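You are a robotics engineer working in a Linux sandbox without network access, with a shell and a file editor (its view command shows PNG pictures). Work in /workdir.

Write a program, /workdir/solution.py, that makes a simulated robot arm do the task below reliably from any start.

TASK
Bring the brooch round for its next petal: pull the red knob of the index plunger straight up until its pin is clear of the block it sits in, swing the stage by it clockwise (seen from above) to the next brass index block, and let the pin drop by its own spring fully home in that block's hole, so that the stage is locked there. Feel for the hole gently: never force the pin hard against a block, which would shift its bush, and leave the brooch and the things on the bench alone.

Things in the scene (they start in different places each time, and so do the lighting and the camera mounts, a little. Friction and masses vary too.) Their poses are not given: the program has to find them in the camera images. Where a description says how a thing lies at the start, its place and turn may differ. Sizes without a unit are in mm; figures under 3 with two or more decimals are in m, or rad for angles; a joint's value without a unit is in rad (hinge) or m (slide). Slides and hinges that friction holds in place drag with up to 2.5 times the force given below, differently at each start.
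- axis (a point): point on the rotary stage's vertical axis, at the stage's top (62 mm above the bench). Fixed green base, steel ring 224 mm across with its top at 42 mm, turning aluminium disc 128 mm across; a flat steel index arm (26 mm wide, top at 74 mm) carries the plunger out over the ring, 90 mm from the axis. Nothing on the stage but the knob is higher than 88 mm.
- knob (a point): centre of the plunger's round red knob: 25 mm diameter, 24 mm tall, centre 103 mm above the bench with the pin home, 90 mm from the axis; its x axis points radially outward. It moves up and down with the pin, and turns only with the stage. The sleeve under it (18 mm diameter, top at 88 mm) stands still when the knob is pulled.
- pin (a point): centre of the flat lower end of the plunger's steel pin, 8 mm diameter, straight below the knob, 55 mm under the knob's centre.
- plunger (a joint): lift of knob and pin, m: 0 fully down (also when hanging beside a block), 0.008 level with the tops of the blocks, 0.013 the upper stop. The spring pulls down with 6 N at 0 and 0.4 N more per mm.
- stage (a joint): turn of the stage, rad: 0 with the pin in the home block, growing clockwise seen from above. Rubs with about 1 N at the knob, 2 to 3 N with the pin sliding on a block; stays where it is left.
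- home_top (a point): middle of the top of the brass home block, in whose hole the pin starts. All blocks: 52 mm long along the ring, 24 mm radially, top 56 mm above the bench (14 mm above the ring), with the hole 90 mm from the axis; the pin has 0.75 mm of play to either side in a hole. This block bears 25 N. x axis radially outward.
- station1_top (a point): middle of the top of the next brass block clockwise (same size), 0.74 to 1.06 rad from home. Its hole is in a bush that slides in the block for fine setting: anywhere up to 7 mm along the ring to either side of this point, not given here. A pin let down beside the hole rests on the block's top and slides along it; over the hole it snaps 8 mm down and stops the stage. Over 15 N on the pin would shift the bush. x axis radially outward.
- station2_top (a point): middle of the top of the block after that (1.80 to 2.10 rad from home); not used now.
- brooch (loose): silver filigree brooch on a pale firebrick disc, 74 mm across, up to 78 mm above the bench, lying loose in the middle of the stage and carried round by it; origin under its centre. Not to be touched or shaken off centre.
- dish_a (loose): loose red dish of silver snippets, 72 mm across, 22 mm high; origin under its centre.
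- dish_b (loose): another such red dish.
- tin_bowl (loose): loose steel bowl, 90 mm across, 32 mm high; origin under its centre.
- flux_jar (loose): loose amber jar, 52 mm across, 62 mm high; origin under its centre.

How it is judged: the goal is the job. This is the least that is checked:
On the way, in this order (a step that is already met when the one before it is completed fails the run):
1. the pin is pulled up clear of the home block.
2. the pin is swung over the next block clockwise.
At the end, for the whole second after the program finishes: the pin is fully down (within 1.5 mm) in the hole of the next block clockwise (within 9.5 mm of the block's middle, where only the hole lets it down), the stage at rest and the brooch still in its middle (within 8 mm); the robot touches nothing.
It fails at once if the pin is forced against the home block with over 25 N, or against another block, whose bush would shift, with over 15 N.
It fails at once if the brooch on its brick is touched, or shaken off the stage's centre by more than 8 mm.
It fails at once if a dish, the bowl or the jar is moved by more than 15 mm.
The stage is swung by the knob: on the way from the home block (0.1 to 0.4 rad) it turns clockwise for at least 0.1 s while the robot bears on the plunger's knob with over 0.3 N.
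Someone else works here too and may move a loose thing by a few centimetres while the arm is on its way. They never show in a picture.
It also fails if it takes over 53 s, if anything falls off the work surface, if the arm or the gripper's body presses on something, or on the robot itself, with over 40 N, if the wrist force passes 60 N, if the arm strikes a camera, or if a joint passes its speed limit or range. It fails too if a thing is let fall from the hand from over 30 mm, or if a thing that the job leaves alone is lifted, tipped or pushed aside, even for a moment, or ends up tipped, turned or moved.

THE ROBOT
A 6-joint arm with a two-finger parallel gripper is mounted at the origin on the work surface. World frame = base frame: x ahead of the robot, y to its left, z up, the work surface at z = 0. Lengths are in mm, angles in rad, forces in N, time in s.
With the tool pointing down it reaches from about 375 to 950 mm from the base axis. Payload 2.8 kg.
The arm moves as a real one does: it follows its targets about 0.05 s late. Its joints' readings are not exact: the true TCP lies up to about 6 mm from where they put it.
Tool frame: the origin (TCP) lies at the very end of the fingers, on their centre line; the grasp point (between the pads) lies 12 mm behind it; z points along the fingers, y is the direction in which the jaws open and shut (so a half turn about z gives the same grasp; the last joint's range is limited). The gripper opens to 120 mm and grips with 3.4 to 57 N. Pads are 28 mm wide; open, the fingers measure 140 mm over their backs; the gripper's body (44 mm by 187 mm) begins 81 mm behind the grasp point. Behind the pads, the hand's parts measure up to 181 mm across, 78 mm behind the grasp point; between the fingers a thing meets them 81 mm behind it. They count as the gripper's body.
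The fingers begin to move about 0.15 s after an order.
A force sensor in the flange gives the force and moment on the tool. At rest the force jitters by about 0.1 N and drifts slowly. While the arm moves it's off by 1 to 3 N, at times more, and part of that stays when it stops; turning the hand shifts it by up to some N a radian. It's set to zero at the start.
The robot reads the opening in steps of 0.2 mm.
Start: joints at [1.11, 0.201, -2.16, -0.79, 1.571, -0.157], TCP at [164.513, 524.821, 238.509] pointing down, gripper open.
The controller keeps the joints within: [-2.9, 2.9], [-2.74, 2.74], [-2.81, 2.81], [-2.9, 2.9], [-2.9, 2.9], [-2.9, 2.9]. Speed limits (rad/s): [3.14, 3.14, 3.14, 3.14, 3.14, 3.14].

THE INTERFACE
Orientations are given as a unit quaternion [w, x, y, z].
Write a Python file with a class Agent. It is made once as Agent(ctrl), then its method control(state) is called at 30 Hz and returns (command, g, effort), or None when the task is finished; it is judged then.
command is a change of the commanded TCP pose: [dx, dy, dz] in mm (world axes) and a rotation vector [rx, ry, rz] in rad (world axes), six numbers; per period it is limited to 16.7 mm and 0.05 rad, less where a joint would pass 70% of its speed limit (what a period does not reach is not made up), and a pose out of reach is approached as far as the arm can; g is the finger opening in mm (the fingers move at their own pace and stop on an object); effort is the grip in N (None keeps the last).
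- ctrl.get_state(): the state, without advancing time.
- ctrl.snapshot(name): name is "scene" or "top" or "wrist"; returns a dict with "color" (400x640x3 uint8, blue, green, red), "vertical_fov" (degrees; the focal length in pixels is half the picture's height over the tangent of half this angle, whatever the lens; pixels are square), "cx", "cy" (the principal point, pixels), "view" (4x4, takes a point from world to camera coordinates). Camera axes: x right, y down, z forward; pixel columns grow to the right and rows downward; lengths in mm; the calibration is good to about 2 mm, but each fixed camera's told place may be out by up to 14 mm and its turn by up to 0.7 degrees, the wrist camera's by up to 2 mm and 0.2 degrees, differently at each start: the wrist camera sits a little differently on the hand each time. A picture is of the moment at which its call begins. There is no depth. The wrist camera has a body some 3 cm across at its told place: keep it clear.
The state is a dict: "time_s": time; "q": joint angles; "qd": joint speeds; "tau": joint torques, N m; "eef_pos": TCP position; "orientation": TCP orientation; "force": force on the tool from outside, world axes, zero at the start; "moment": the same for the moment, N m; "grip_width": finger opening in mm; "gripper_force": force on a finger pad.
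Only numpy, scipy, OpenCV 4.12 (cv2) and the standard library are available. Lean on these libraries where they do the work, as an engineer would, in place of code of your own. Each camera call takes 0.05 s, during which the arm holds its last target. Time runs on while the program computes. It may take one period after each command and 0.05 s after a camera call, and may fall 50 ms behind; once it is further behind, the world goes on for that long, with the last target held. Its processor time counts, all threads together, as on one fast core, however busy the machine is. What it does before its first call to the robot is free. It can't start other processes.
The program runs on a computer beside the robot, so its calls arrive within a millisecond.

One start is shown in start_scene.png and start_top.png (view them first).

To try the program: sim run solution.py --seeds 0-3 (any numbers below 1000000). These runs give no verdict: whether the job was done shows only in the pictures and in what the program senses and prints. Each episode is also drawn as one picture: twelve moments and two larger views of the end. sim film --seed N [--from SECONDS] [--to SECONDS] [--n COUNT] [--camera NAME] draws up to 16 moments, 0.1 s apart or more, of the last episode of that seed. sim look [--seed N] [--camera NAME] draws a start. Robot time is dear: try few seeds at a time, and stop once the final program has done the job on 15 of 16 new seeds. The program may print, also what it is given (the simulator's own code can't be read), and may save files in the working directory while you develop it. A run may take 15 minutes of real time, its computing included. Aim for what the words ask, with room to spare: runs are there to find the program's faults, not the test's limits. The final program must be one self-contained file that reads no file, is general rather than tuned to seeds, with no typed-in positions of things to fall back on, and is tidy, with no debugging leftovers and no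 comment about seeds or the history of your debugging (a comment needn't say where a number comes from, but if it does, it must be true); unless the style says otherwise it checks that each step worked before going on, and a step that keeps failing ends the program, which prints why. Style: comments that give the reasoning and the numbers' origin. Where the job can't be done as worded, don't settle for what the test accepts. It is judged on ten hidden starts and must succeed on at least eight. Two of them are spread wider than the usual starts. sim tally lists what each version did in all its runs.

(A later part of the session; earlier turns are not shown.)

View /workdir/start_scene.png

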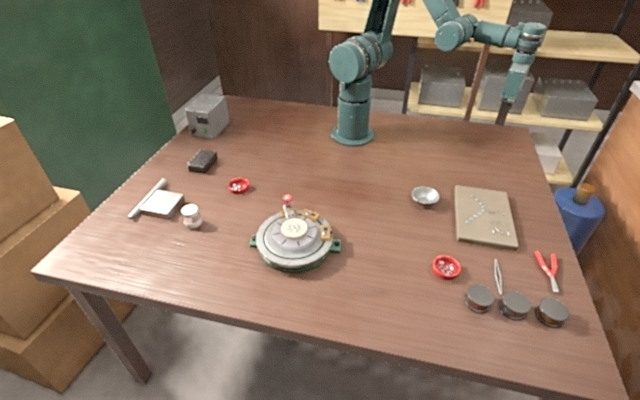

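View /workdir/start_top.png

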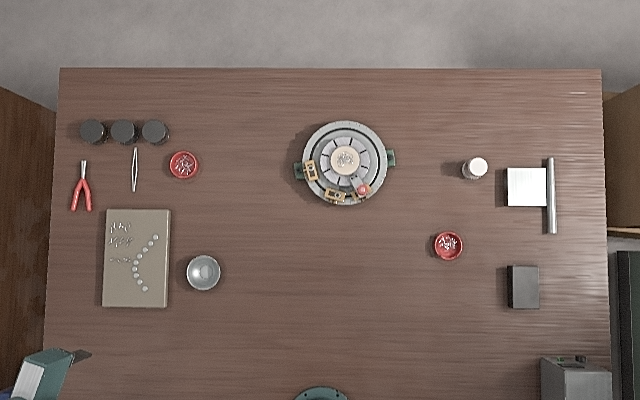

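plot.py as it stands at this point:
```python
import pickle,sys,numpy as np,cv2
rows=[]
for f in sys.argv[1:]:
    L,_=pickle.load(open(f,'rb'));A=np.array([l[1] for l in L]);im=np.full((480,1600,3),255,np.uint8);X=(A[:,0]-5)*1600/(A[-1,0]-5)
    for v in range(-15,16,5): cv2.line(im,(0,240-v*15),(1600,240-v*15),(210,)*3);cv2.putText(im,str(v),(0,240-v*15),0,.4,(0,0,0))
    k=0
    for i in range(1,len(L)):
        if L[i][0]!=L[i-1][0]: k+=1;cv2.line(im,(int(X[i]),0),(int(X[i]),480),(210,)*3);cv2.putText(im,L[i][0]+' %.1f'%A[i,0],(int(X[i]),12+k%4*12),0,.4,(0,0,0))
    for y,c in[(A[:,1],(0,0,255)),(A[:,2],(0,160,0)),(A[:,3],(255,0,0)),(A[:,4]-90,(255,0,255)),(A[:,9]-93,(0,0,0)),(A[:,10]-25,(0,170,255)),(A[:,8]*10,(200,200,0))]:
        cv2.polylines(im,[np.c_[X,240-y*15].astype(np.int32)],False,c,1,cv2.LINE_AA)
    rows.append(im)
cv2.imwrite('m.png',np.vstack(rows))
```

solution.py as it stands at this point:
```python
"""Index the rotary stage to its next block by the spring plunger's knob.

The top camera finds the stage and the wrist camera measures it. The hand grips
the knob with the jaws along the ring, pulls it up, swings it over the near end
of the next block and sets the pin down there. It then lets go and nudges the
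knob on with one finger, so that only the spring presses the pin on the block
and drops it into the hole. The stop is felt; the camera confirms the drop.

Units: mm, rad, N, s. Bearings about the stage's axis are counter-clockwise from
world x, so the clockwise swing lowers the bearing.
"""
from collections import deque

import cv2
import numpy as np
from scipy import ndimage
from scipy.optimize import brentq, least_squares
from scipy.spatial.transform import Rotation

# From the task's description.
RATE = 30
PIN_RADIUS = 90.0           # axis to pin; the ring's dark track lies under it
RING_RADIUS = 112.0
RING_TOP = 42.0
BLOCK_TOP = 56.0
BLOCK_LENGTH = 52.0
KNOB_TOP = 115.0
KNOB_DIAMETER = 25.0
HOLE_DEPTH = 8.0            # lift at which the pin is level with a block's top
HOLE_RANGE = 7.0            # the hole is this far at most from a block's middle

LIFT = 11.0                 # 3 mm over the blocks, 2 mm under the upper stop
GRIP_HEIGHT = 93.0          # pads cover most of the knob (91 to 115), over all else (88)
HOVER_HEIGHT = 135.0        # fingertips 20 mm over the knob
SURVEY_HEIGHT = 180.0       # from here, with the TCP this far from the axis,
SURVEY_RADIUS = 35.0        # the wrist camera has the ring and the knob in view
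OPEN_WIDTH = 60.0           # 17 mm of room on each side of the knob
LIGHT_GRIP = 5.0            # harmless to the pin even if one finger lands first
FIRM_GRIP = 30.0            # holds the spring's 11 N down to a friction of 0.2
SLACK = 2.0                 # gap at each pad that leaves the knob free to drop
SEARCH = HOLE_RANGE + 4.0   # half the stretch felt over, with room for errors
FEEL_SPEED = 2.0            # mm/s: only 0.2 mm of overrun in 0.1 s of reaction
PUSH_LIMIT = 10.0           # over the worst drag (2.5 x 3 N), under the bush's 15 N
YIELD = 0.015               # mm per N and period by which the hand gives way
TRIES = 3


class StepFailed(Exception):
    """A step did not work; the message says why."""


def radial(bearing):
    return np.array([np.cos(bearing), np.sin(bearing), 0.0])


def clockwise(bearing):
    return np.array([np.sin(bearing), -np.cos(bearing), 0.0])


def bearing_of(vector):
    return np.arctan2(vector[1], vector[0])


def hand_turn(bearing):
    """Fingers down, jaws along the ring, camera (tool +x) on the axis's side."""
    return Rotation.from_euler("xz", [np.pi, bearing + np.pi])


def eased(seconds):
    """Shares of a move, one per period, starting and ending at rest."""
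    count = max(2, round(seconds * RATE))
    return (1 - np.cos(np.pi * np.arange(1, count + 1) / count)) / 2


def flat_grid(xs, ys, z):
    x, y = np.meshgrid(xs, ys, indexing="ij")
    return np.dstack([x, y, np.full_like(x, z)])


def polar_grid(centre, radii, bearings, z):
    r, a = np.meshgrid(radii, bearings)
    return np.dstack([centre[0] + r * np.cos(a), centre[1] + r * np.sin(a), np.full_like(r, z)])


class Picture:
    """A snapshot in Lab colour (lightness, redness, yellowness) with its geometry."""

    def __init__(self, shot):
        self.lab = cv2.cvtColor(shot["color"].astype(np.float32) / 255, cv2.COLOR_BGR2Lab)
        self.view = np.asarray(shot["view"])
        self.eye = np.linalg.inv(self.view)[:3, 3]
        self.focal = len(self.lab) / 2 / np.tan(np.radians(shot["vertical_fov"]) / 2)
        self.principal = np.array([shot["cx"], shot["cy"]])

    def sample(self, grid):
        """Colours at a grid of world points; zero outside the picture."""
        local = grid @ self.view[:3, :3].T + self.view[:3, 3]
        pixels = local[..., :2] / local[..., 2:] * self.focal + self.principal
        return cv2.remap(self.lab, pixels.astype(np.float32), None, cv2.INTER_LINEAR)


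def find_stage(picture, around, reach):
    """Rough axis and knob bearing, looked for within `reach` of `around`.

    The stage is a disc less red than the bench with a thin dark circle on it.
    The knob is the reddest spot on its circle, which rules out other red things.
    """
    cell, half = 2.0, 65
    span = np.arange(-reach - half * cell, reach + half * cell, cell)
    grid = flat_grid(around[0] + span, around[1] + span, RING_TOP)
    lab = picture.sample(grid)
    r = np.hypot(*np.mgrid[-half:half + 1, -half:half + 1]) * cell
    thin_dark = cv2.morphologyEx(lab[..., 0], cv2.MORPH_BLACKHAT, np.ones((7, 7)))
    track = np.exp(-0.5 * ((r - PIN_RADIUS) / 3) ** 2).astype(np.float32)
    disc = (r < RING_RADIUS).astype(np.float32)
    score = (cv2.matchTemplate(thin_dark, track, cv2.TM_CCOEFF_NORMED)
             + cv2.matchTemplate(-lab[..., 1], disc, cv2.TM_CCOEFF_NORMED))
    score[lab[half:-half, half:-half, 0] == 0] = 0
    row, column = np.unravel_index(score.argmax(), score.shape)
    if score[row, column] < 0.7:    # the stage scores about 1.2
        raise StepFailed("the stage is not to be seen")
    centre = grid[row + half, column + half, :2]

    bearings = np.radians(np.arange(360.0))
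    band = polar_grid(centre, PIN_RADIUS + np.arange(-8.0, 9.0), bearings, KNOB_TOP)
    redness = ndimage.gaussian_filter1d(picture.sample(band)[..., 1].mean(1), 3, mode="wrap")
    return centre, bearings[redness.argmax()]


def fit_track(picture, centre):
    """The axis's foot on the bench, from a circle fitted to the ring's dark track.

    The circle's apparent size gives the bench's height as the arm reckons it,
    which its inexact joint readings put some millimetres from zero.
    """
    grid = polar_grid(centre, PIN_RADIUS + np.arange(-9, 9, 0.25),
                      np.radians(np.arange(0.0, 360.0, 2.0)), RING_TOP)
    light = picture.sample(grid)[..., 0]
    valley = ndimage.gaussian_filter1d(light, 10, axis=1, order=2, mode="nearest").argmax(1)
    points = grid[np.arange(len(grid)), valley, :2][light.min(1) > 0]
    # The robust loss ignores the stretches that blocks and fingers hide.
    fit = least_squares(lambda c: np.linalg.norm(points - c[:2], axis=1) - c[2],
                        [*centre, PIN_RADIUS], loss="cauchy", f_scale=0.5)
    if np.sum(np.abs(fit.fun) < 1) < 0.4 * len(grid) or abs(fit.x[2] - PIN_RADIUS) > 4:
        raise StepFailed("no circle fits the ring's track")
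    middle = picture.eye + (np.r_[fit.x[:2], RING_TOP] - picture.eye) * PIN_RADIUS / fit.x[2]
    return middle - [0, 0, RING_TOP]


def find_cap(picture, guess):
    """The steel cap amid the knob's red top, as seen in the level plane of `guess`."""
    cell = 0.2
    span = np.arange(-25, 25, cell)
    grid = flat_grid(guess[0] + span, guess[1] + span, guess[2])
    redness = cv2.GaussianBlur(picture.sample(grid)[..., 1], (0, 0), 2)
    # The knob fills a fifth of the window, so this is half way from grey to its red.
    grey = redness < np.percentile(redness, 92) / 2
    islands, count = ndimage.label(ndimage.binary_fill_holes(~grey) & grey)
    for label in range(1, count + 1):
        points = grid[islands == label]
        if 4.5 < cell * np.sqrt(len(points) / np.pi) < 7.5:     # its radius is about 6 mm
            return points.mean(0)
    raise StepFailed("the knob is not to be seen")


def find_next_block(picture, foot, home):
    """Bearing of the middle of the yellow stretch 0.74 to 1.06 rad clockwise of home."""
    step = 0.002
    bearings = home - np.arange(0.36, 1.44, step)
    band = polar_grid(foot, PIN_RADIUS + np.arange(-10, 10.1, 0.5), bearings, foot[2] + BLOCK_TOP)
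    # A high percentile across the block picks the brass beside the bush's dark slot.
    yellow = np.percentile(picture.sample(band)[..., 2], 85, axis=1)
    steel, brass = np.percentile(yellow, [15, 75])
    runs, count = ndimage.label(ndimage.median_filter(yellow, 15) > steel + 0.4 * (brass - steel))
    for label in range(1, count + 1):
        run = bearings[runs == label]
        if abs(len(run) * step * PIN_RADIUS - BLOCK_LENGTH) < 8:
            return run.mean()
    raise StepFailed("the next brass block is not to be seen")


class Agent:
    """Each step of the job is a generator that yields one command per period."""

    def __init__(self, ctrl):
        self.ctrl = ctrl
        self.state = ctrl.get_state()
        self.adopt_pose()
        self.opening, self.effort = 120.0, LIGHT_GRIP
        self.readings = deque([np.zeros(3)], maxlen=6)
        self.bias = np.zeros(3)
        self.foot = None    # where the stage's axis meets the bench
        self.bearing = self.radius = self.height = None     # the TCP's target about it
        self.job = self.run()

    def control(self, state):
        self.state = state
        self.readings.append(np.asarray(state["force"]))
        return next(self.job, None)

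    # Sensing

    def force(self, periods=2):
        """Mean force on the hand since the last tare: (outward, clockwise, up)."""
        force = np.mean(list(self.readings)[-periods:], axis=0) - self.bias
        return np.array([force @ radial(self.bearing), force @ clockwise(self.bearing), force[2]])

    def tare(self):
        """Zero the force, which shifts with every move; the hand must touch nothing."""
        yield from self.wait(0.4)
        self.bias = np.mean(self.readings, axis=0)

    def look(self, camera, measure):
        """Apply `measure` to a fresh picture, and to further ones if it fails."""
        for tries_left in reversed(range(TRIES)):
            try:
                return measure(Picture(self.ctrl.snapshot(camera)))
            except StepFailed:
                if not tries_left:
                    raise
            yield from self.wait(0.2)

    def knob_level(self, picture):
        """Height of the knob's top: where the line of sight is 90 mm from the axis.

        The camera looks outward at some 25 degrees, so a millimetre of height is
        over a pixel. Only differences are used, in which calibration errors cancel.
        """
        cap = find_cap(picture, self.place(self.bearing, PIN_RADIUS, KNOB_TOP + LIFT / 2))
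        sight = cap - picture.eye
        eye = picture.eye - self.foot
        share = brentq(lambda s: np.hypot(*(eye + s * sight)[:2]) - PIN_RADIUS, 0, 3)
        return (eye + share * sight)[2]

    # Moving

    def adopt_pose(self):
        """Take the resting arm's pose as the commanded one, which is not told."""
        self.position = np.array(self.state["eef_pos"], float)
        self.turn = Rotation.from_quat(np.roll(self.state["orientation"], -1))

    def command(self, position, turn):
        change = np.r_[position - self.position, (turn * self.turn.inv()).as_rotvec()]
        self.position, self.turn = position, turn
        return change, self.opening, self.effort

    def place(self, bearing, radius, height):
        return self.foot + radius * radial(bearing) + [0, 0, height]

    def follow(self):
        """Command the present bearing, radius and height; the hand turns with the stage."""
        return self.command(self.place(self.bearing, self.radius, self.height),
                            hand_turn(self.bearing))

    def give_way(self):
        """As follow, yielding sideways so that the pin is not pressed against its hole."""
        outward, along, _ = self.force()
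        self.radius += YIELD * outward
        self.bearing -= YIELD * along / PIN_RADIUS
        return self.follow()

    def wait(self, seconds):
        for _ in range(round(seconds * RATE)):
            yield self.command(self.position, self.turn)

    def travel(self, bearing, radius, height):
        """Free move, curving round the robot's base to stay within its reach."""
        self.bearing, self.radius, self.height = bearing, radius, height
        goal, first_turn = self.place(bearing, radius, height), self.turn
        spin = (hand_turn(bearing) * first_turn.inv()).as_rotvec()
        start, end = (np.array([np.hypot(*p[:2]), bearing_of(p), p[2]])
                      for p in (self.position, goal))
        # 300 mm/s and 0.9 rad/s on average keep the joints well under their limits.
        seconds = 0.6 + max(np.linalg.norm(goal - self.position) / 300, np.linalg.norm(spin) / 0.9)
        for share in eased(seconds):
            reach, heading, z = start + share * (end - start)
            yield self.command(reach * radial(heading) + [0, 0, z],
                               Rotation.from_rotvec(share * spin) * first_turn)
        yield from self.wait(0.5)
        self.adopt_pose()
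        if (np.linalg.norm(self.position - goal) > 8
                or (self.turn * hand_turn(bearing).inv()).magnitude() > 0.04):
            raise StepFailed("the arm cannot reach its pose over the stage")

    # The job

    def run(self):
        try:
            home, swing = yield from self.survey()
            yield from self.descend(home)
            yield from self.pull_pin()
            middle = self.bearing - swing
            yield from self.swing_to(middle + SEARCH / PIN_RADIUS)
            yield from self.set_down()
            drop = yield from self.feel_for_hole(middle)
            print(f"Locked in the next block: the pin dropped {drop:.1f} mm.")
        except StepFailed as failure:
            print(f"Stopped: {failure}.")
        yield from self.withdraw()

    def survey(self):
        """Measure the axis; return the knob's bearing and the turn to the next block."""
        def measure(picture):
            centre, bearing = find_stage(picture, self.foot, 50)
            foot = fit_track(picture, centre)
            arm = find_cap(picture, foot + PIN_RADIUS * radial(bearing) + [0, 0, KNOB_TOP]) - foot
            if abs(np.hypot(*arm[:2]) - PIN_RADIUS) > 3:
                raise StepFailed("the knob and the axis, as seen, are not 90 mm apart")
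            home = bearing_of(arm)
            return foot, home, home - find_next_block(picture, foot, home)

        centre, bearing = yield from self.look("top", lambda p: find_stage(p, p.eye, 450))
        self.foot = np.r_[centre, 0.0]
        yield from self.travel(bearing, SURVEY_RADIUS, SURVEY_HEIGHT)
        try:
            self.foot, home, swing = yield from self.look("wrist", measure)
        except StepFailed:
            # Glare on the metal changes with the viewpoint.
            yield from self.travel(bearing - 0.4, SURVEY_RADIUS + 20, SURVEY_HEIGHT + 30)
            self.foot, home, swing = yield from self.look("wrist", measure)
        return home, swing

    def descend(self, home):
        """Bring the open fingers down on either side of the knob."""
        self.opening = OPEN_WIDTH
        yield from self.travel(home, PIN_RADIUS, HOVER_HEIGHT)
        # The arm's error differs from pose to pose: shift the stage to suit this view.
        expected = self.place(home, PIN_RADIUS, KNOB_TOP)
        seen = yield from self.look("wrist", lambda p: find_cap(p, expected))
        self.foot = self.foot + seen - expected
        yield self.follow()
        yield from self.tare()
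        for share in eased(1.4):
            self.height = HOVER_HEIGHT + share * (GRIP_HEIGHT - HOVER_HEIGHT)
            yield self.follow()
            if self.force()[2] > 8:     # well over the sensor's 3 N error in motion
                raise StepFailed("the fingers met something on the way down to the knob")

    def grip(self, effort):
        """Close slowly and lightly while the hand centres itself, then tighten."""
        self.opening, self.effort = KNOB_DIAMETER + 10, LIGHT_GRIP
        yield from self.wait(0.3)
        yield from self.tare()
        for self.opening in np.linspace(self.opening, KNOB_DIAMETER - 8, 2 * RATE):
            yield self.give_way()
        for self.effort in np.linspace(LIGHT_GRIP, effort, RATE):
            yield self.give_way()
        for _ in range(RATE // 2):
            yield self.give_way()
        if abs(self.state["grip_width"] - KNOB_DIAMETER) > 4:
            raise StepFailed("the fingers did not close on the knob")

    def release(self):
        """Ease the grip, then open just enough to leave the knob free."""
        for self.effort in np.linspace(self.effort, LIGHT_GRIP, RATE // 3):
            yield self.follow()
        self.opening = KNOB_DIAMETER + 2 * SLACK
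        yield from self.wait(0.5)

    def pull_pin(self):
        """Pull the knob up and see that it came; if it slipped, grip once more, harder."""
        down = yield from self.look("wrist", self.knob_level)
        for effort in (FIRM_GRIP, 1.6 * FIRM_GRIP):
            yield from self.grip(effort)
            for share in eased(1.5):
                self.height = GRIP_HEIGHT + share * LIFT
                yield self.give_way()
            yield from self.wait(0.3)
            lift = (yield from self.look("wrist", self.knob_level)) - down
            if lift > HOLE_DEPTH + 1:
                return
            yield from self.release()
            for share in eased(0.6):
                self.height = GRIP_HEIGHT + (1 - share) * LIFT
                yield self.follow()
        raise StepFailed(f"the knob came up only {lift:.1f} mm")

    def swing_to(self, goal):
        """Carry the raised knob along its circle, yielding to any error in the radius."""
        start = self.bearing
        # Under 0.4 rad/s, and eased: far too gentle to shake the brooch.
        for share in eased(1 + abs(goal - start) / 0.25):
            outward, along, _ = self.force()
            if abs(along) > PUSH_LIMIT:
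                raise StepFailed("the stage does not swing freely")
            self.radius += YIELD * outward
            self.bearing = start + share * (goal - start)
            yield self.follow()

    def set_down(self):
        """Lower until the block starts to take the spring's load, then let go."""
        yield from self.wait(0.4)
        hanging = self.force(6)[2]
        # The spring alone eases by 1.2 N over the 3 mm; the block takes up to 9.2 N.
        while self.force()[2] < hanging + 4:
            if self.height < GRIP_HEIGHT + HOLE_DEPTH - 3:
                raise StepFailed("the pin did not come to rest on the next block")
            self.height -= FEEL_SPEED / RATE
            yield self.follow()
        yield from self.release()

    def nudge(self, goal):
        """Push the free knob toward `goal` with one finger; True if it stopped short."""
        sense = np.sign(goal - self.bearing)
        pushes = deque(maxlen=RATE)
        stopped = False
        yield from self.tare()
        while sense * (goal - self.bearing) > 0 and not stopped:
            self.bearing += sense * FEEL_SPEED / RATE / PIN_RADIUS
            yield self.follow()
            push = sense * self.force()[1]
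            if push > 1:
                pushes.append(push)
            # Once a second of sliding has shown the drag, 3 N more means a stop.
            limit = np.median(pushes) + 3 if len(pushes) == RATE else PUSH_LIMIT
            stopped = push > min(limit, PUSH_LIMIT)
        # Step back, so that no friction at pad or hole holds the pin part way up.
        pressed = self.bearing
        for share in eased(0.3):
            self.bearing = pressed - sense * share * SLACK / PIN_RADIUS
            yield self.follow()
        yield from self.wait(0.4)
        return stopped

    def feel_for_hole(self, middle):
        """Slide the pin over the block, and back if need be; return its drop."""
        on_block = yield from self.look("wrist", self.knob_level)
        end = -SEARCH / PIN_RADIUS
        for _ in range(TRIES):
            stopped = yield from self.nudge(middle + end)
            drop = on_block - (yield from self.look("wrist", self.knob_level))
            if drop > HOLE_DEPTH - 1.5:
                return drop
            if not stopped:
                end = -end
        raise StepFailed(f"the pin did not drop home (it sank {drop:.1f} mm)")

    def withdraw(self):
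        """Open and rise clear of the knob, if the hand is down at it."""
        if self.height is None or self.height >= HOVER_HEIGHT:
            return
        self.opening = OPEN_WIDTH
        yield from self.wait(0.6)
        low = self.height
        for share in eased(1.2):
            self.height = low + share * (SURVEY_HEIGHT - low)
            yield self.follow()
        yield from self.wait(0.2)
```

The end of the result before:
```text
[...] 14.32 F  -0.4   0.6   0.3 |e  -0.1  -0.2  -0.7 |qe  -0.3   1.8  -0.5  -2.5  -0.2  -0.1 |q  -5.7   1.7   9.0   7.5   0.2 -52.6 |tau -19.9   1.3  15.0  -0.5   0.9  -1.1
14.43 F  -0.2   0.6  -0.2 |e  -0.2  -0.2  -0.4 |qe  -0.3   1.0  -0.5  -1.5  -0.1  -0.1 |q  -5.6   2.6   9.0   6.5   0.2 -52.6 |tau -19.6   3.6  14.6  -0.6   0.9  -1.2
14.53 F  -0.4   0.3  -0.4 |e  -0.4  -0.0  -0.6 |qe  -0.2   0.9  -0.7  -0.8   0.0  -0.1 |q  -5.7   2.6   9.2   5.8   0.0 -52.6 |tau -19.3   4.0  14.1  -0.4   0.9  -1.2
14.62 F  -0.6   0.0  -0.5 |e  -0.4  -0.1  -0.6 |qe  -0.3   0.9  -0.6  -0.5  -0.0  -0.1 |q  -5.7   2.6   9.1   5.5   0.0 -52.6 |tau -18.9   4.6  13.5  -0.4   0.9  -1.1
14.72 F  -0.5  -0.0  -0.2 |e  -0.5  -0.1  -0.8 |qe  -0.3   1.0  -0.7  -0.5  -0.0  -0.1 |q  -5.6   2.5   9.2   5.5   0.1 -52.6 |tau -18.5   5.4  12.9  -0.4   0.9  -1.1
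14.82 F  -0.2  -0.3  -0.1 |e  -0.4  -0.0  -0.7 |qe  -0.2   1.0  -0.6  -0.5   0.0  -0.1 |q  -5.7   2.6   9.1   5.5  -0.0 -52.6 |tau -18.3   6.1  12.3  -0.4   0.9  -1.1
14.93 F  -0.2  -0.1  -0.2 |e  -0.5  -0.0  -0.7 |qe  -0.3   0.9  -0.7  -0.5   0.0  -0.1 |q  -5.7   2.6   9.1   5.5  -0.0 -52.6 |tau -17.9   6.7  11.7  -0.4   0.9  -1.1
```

```bash
cd /workdir; cat > ed.py <<'E'
s=open('solution.py').read()
def rep(a,b):
    global s
    assert s.count(a)==1,a
    s=s.replace(a,b)
def between(a,b,new):
    global s
    i=s.index(a);j=s.index(b,i);s=s[:i]+new+s[j:]
between('LIFT = 11.0','GRIP_HEIGHT','LIFT = 10.5                 # midway between the blocks\' tops (8) and the upper stop (13)\n')
rep("HOLE_RANGE = 7.0 ","HOLE_PLAY = 0.75\nHOLE_RANGE = 7.0 ")
between('LIGHT_GRIP =','SLACK =','''LIGHT_GRIP = 3.5            # harmless to the pin even if one finger lands first
FIRM_GRIP = 25.0            # holds the spring's 11 N down to a friction of 0.22
''')
between('PUSH_LIMIT =','TRIES =','''PUSH_LIMIT = 9.0            # over the worst drag (2.5 x 3 N), under the bush's 15 N
TRIM_GAIN = 0.2             # share of the pose error per period; stable with the arm's lag
TRIM_LIMIT = np.repeat([10.0, 0.03], 3)     # mm and rad; about twice the lag seen under load
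''')
rep("        self.bias = np.zeros(3)\n","        self.bias = np.zeros(3)\n        self.trim = np.zeros(6)\n")
between('    def adopt_pose','    def command','')
rep("        self.adopt_pose()\n        self.opening","        self.position, self.turn = self.pose()      # as last commanded\n        self.opening")
rep("        self.adopt_pose()\n","        # The commanded pose is not told, but the free arm has now settled on it.\n        self.position, self.turn = self.pose()\n")
rep("    # Sensing\n\n",'''    # Sensing

    def pose(self):
        return (np.array(self.state["eef_pos"], float),
                Rotation.from_quat(np.roll(self.state["orientation"], -1)))

''')
between('    def follow','    def wait','''    def target(self):
        """The pose for the present bearing, radius and height; the hand turns with the stage."""
        return self.place(self.bearing, self.radius, self.height), hand_turn(self.bearing)

    def follow(self):
        return self.command(*self.target())

    def follow_loaded(self):
        """As follow, trimmed by the summed error of the measured pose.

        Under a load of a few newtons the arm no longer works off its joints'
        friction and strays by up to 5 mm, more than the plunger's travel allows.
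        """
        (position, turn), (is_at, is_turned) = self.target(), self.pose()
        error = np.r_[position - is_at, (turn * is_turned.inv()).as_rotvec()]
        self.trim = np.clip(self.trim + TRIM_GAIN * error, -TRIM_LIMIT, TRIM_LIMIT)
        return self.command(position + self.trim[:3], Rotation.from_rotvec(self.trim[3:]) * turn)

''')
between('            yield from self.pull_pin()','        except StepFailed as','''            yield from self.centre_on_knob()
            lift = yield from self.pull_pin()
            middle = home - swing
            yield from self.swing_to(middle + SEARCH / PIN_RADIUS)
            home_level = yield from self.set_down(lift)
            lift = yield from self.feel_for_hole(middle, home_level)
            print(f"Locked in the next block (pin lift by camera: {lift:.1f} mm).")
''')
between('    def grip(','    def withdraw','''    def close_lightly(self):
        self.effort = LIGHT_GRIP
        for opening in np.linspace(self.opening, KNOB_DIAMETER - 5, RATE):
            self.opening = opening
            yield self.follow()
        yield from self.wait(0.2)

    def release(self):
        """Open just enough to free the knob.

        The trim goes at the same time, or the unloaded arm would leap after it.
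        """
        self.trim = np.zeros(6)
        self.opening = KNOB_DIAMETER + 2 * SLACK
        yield self.follow()
        yield from self.wait(0.5)

    def centre_on_knob(self):
        """Close lightly; while only one finger bears, let go and shift toward the other side.

        Shifting is done out of contact, where the arm is accurate. The offset is the
        camera's error, which the axis shares, so the whole stage is shifted.
        """
        self.opening = KNOB_DIAMETER + 8
        yield from self.wait(0.3)
        yield from self.tare()
        for _ in range(TRIES + 1):
            yield from self.close_lightly()
            along = self.force(6)[1]
            gap = self.state["grip_width"] - KNOB_DIAMETER
            if gap < -3:
                raise StepFailed("the fingers closed on nothing")
            if abs(along) < 3 and gap < 1:      # no more than the stage's own drag
                return
            # Gap, play and the give of the wrist (some 15 N/mm) make up the offset.
            offset = np.sign(along) * (max(gap, 0) / 2 + HOLE_PLAY) + along / 15
            yield from self.release()
            self.foot = self.foot + offset * clockwise(self.bearing)
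            yield self.follow()
            yield from self.wait(0.3)
        raise StepFailed("the hand could not be centred on the knob")

    def pull_pin(self):
        """Pull the knob up and return its lift as seen; if it slipped, grip once more, harder."""
        down = yield from self.look("wrist", self.knob_level)
        for effort in (FIRM_GRIP, 2 * FIRM_GRIP):
            for share in eased(0.5):
                self.effort = LIGHT_GRIP + share * (effort - LIGHT_GRIP)
                yield self.follow()
            for share in np.r_[eased(2.0), np.ones(RATE // 3)]:
                self.height = GRIP_HEIGHT + share * LIFT
                yield self.follow_loaded()
                if abs(self.force()[1]) > 18:   # the home block bears 25 N
                    raise StepFailed("the pin binds in the home block")
            lift = (yield from self.look("wrist", self.knob_level)) - down
            if lift > HOLE_DEPTH + 1:
                return lift
            yield from self.release()
            yield from self.move_to_height(GRIP_HEIGHT, 0.6)
            yield from self.centre_on_knob()
        raise StepFailed(f"the knob came up only {lift:.1f} mm")

    def swing_to(self, goal):
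        """Carry the raised knob along its circle, yielding to any error in the radius."""
        start = self.bearing
        # Under 0.4 rad/s, and eased: far too gentle to shake the brooch.
        for share in np.r_[eased(1.5 + abs(goal - start) / 0.25), np.ones(RATE // 3)]:
            outward, along, _ = self.force()
            if abs(along) > 12:     # the bush's 15 N less the sensor's error
                raise StepFailed("the stage does not swing freely")
            # Yield slowly, and only to what exceeds the sensor's error.
            self.radius += 0.01 * (outward - np.clip(outward, -3, 3))
            self.bearing = start + share * (goal - start)
            yield self.follow_loaded()

    def set_down(self, lift):
        """Let the pin down on the block; return the level the knob will have once home.

        The hand stays up and slackens, so that the spring draws the knob through the
        pads. Lowering it in a firm grip could add the arm's force to the spring's 9 N.
        """
        home_level = (yield from self.look("wrist", self.knob_level)) - lift
        for effort in np.geomspace(self.effort, LIGHT_GRIP, RATE // 2):
            self.effort = effort
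            yield self.follow_loaded()
        yield from self.release()
        return home_level

    def nudge(self, goal):
        """Push the free knob toward `goal` with one finger; True if it stopped short."""
        sense = np.sign(goal - self.bearing)
        step = FEEL_SPEED / RATE
        pushes = []
        yield from self.tare()
        # The knob trails the hand by the slack.
        while sense * (goal - self.bearing) > -SLACK / PIN_RADIUS:
            self.bearing += sense * step / PIN_RADIUS
            # With a slight climb the pad's friction lightens the pin and does not load it.
            self.height += 0.2 * step
            yield self.follow_loaded()
            push = sense * self.force()[1]
            if push > 1:
                pushes.append(push)
            # Once half a second of sliding has shown the drag, 3 N more means a stop.
            limit = np.median(pushes) + 3 if len(pushes) > RATE / 2 else PUSH_LIMIT
            if push > min(limit, PUSH_LIMIT):
                self.bearing -= sense * SLACK / PIN_RADIUS
                return True
        return False

    def feel_for_hole(self, middle, home_level):
        """Slide the pin over the block, and back if need be, until it is down and holds."""
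        end = -SEARCH / PIN_RADIUS
        for _ in range(TRIES):
            stopped = yield from self.nudge(middle + end)
            # Stand well clear, so that no friction at pad or hole holds the pin part way up.
            yield from self.release(2 * SLACK)
            lift = (yield from self.look("wrist", self.knob_level)) - home_level
            if stopped and lift < 2.5:      # home, to within what the camera can tell
                return lift
            if not stopped:
                end = -end
            yield from self.move_to_height(GRIP_HEIGHT + HOLE_DEPTH, 0.5)
            yield from self.release()
        raise StepFailed(f"the pin did not lock in the hole (its lift is {lift:.1f} mm)")

''')
rep('''    def release(self):
        """Open just enough to free the knob.
''','''    def release(self, slack=SLACK):
        """Open until each pad is `slack` from the knob.
''')
rep("KNOB_DIAMETER + 2 * SLACK","KNOB_DIAMETER + 2 * slack")
rep('''        low = self.height
        for share in eased(1.2):
            self.height = low + share * (SURVEY_HEIGHT - low)
            yield self.follow()
''','''        yield from self.move_to_height(SURVEY_HEIGHT, 1.2)
''')
rep("    def travel(",'''    def move_to_height(self, height, seconds):
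        start = self.height
        for share in eased(seconds):
            self.height = start + share * (height - start)
            yield self.follow()

    def travel(''')
open('solution.py','w').write(s)
E
python3 ed.py; cat solution.py tail.py > dbg.py; sim run dbg.py --seeds 1-3; python3 plot.py $(ls -t d/L_*|head -3)
```

View /workdir/m.png

```text
seed 1: ran (29.67 s, 0.09 s of it while the program computed)
  peaks (forces smoothed over 0.04 s; joint_speed as a share of its limit): {'wrist_N': 20.2, 'joint_speed': 0.22}
  printed:
    0.0 top [627.2   47.47   4.05] | 3.5 wrist [636.31  28.69   5.05  -2.2    0.88] | 4.9 wrist [583.4  -43.61 120.05] | 10.7 wrist 114.1 | 13.6 wrist 124.35 | 18.5 wrist 124.82 | 26.3 wrist 114.45 | Locked in the next block (pin lift by camera: -0.1 mm).
    d/L_637_28.pk
seed 2: ran (31.24 s, 0.12 s of it while the program computed)
  peaks (forces smoothed over 0.04 s; joint_speed as a share of its limit): {'wrist_N': 17.13, 'joint_speed': 0.25}
  printed:
    0.0 top [518.04 -45.01   2.78] | 3.4 wrist [509.29 -51.51   3.65   2.81   1.  ] | 4.8 wrist [423.98 -21.41 118.65] | 8.6 wrist 114.86 | 11.5 wrist 125.61 | 16.9 wrist 127.71 | 27.9 wrist 118.44 | Locked in the next block (pin lift by camera: 1.5 mm).
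    d/L_508_-51.pk
seed 3: ran (32.86 s, 0.11 s of it while the program computed)
  peaks (forces smoothed over 0.04 s; joint_speed as a share of its limit): {'wrist_N': 13.92, 'joint_speed': 0.25}
  printed:
    0.0 top [ 524.01 -164.03    3.54] | 3.9 wrist [ 523.71 -157.19    5.04   -2.7     0.9 ] | 5.2 wrist [ 443.2  -194.99  120.04] | 9.0 wrist 114.86 | 11.9 wrist 125.08 | 16.9 wrist 125.19 | 29.5 wrist 114.45 | Locked in the next block (pin lift by camera: -0.5 mm).
    d/L_524_-156.pk
seed 1 drawn, picture: /workdir/pics/film_12_1.png
seed 2 drawn, picture: /workdir/pics/film_12_2.png
seed 3 drawn, picture: /workdir/pics/film_12_3.png
3 run
```

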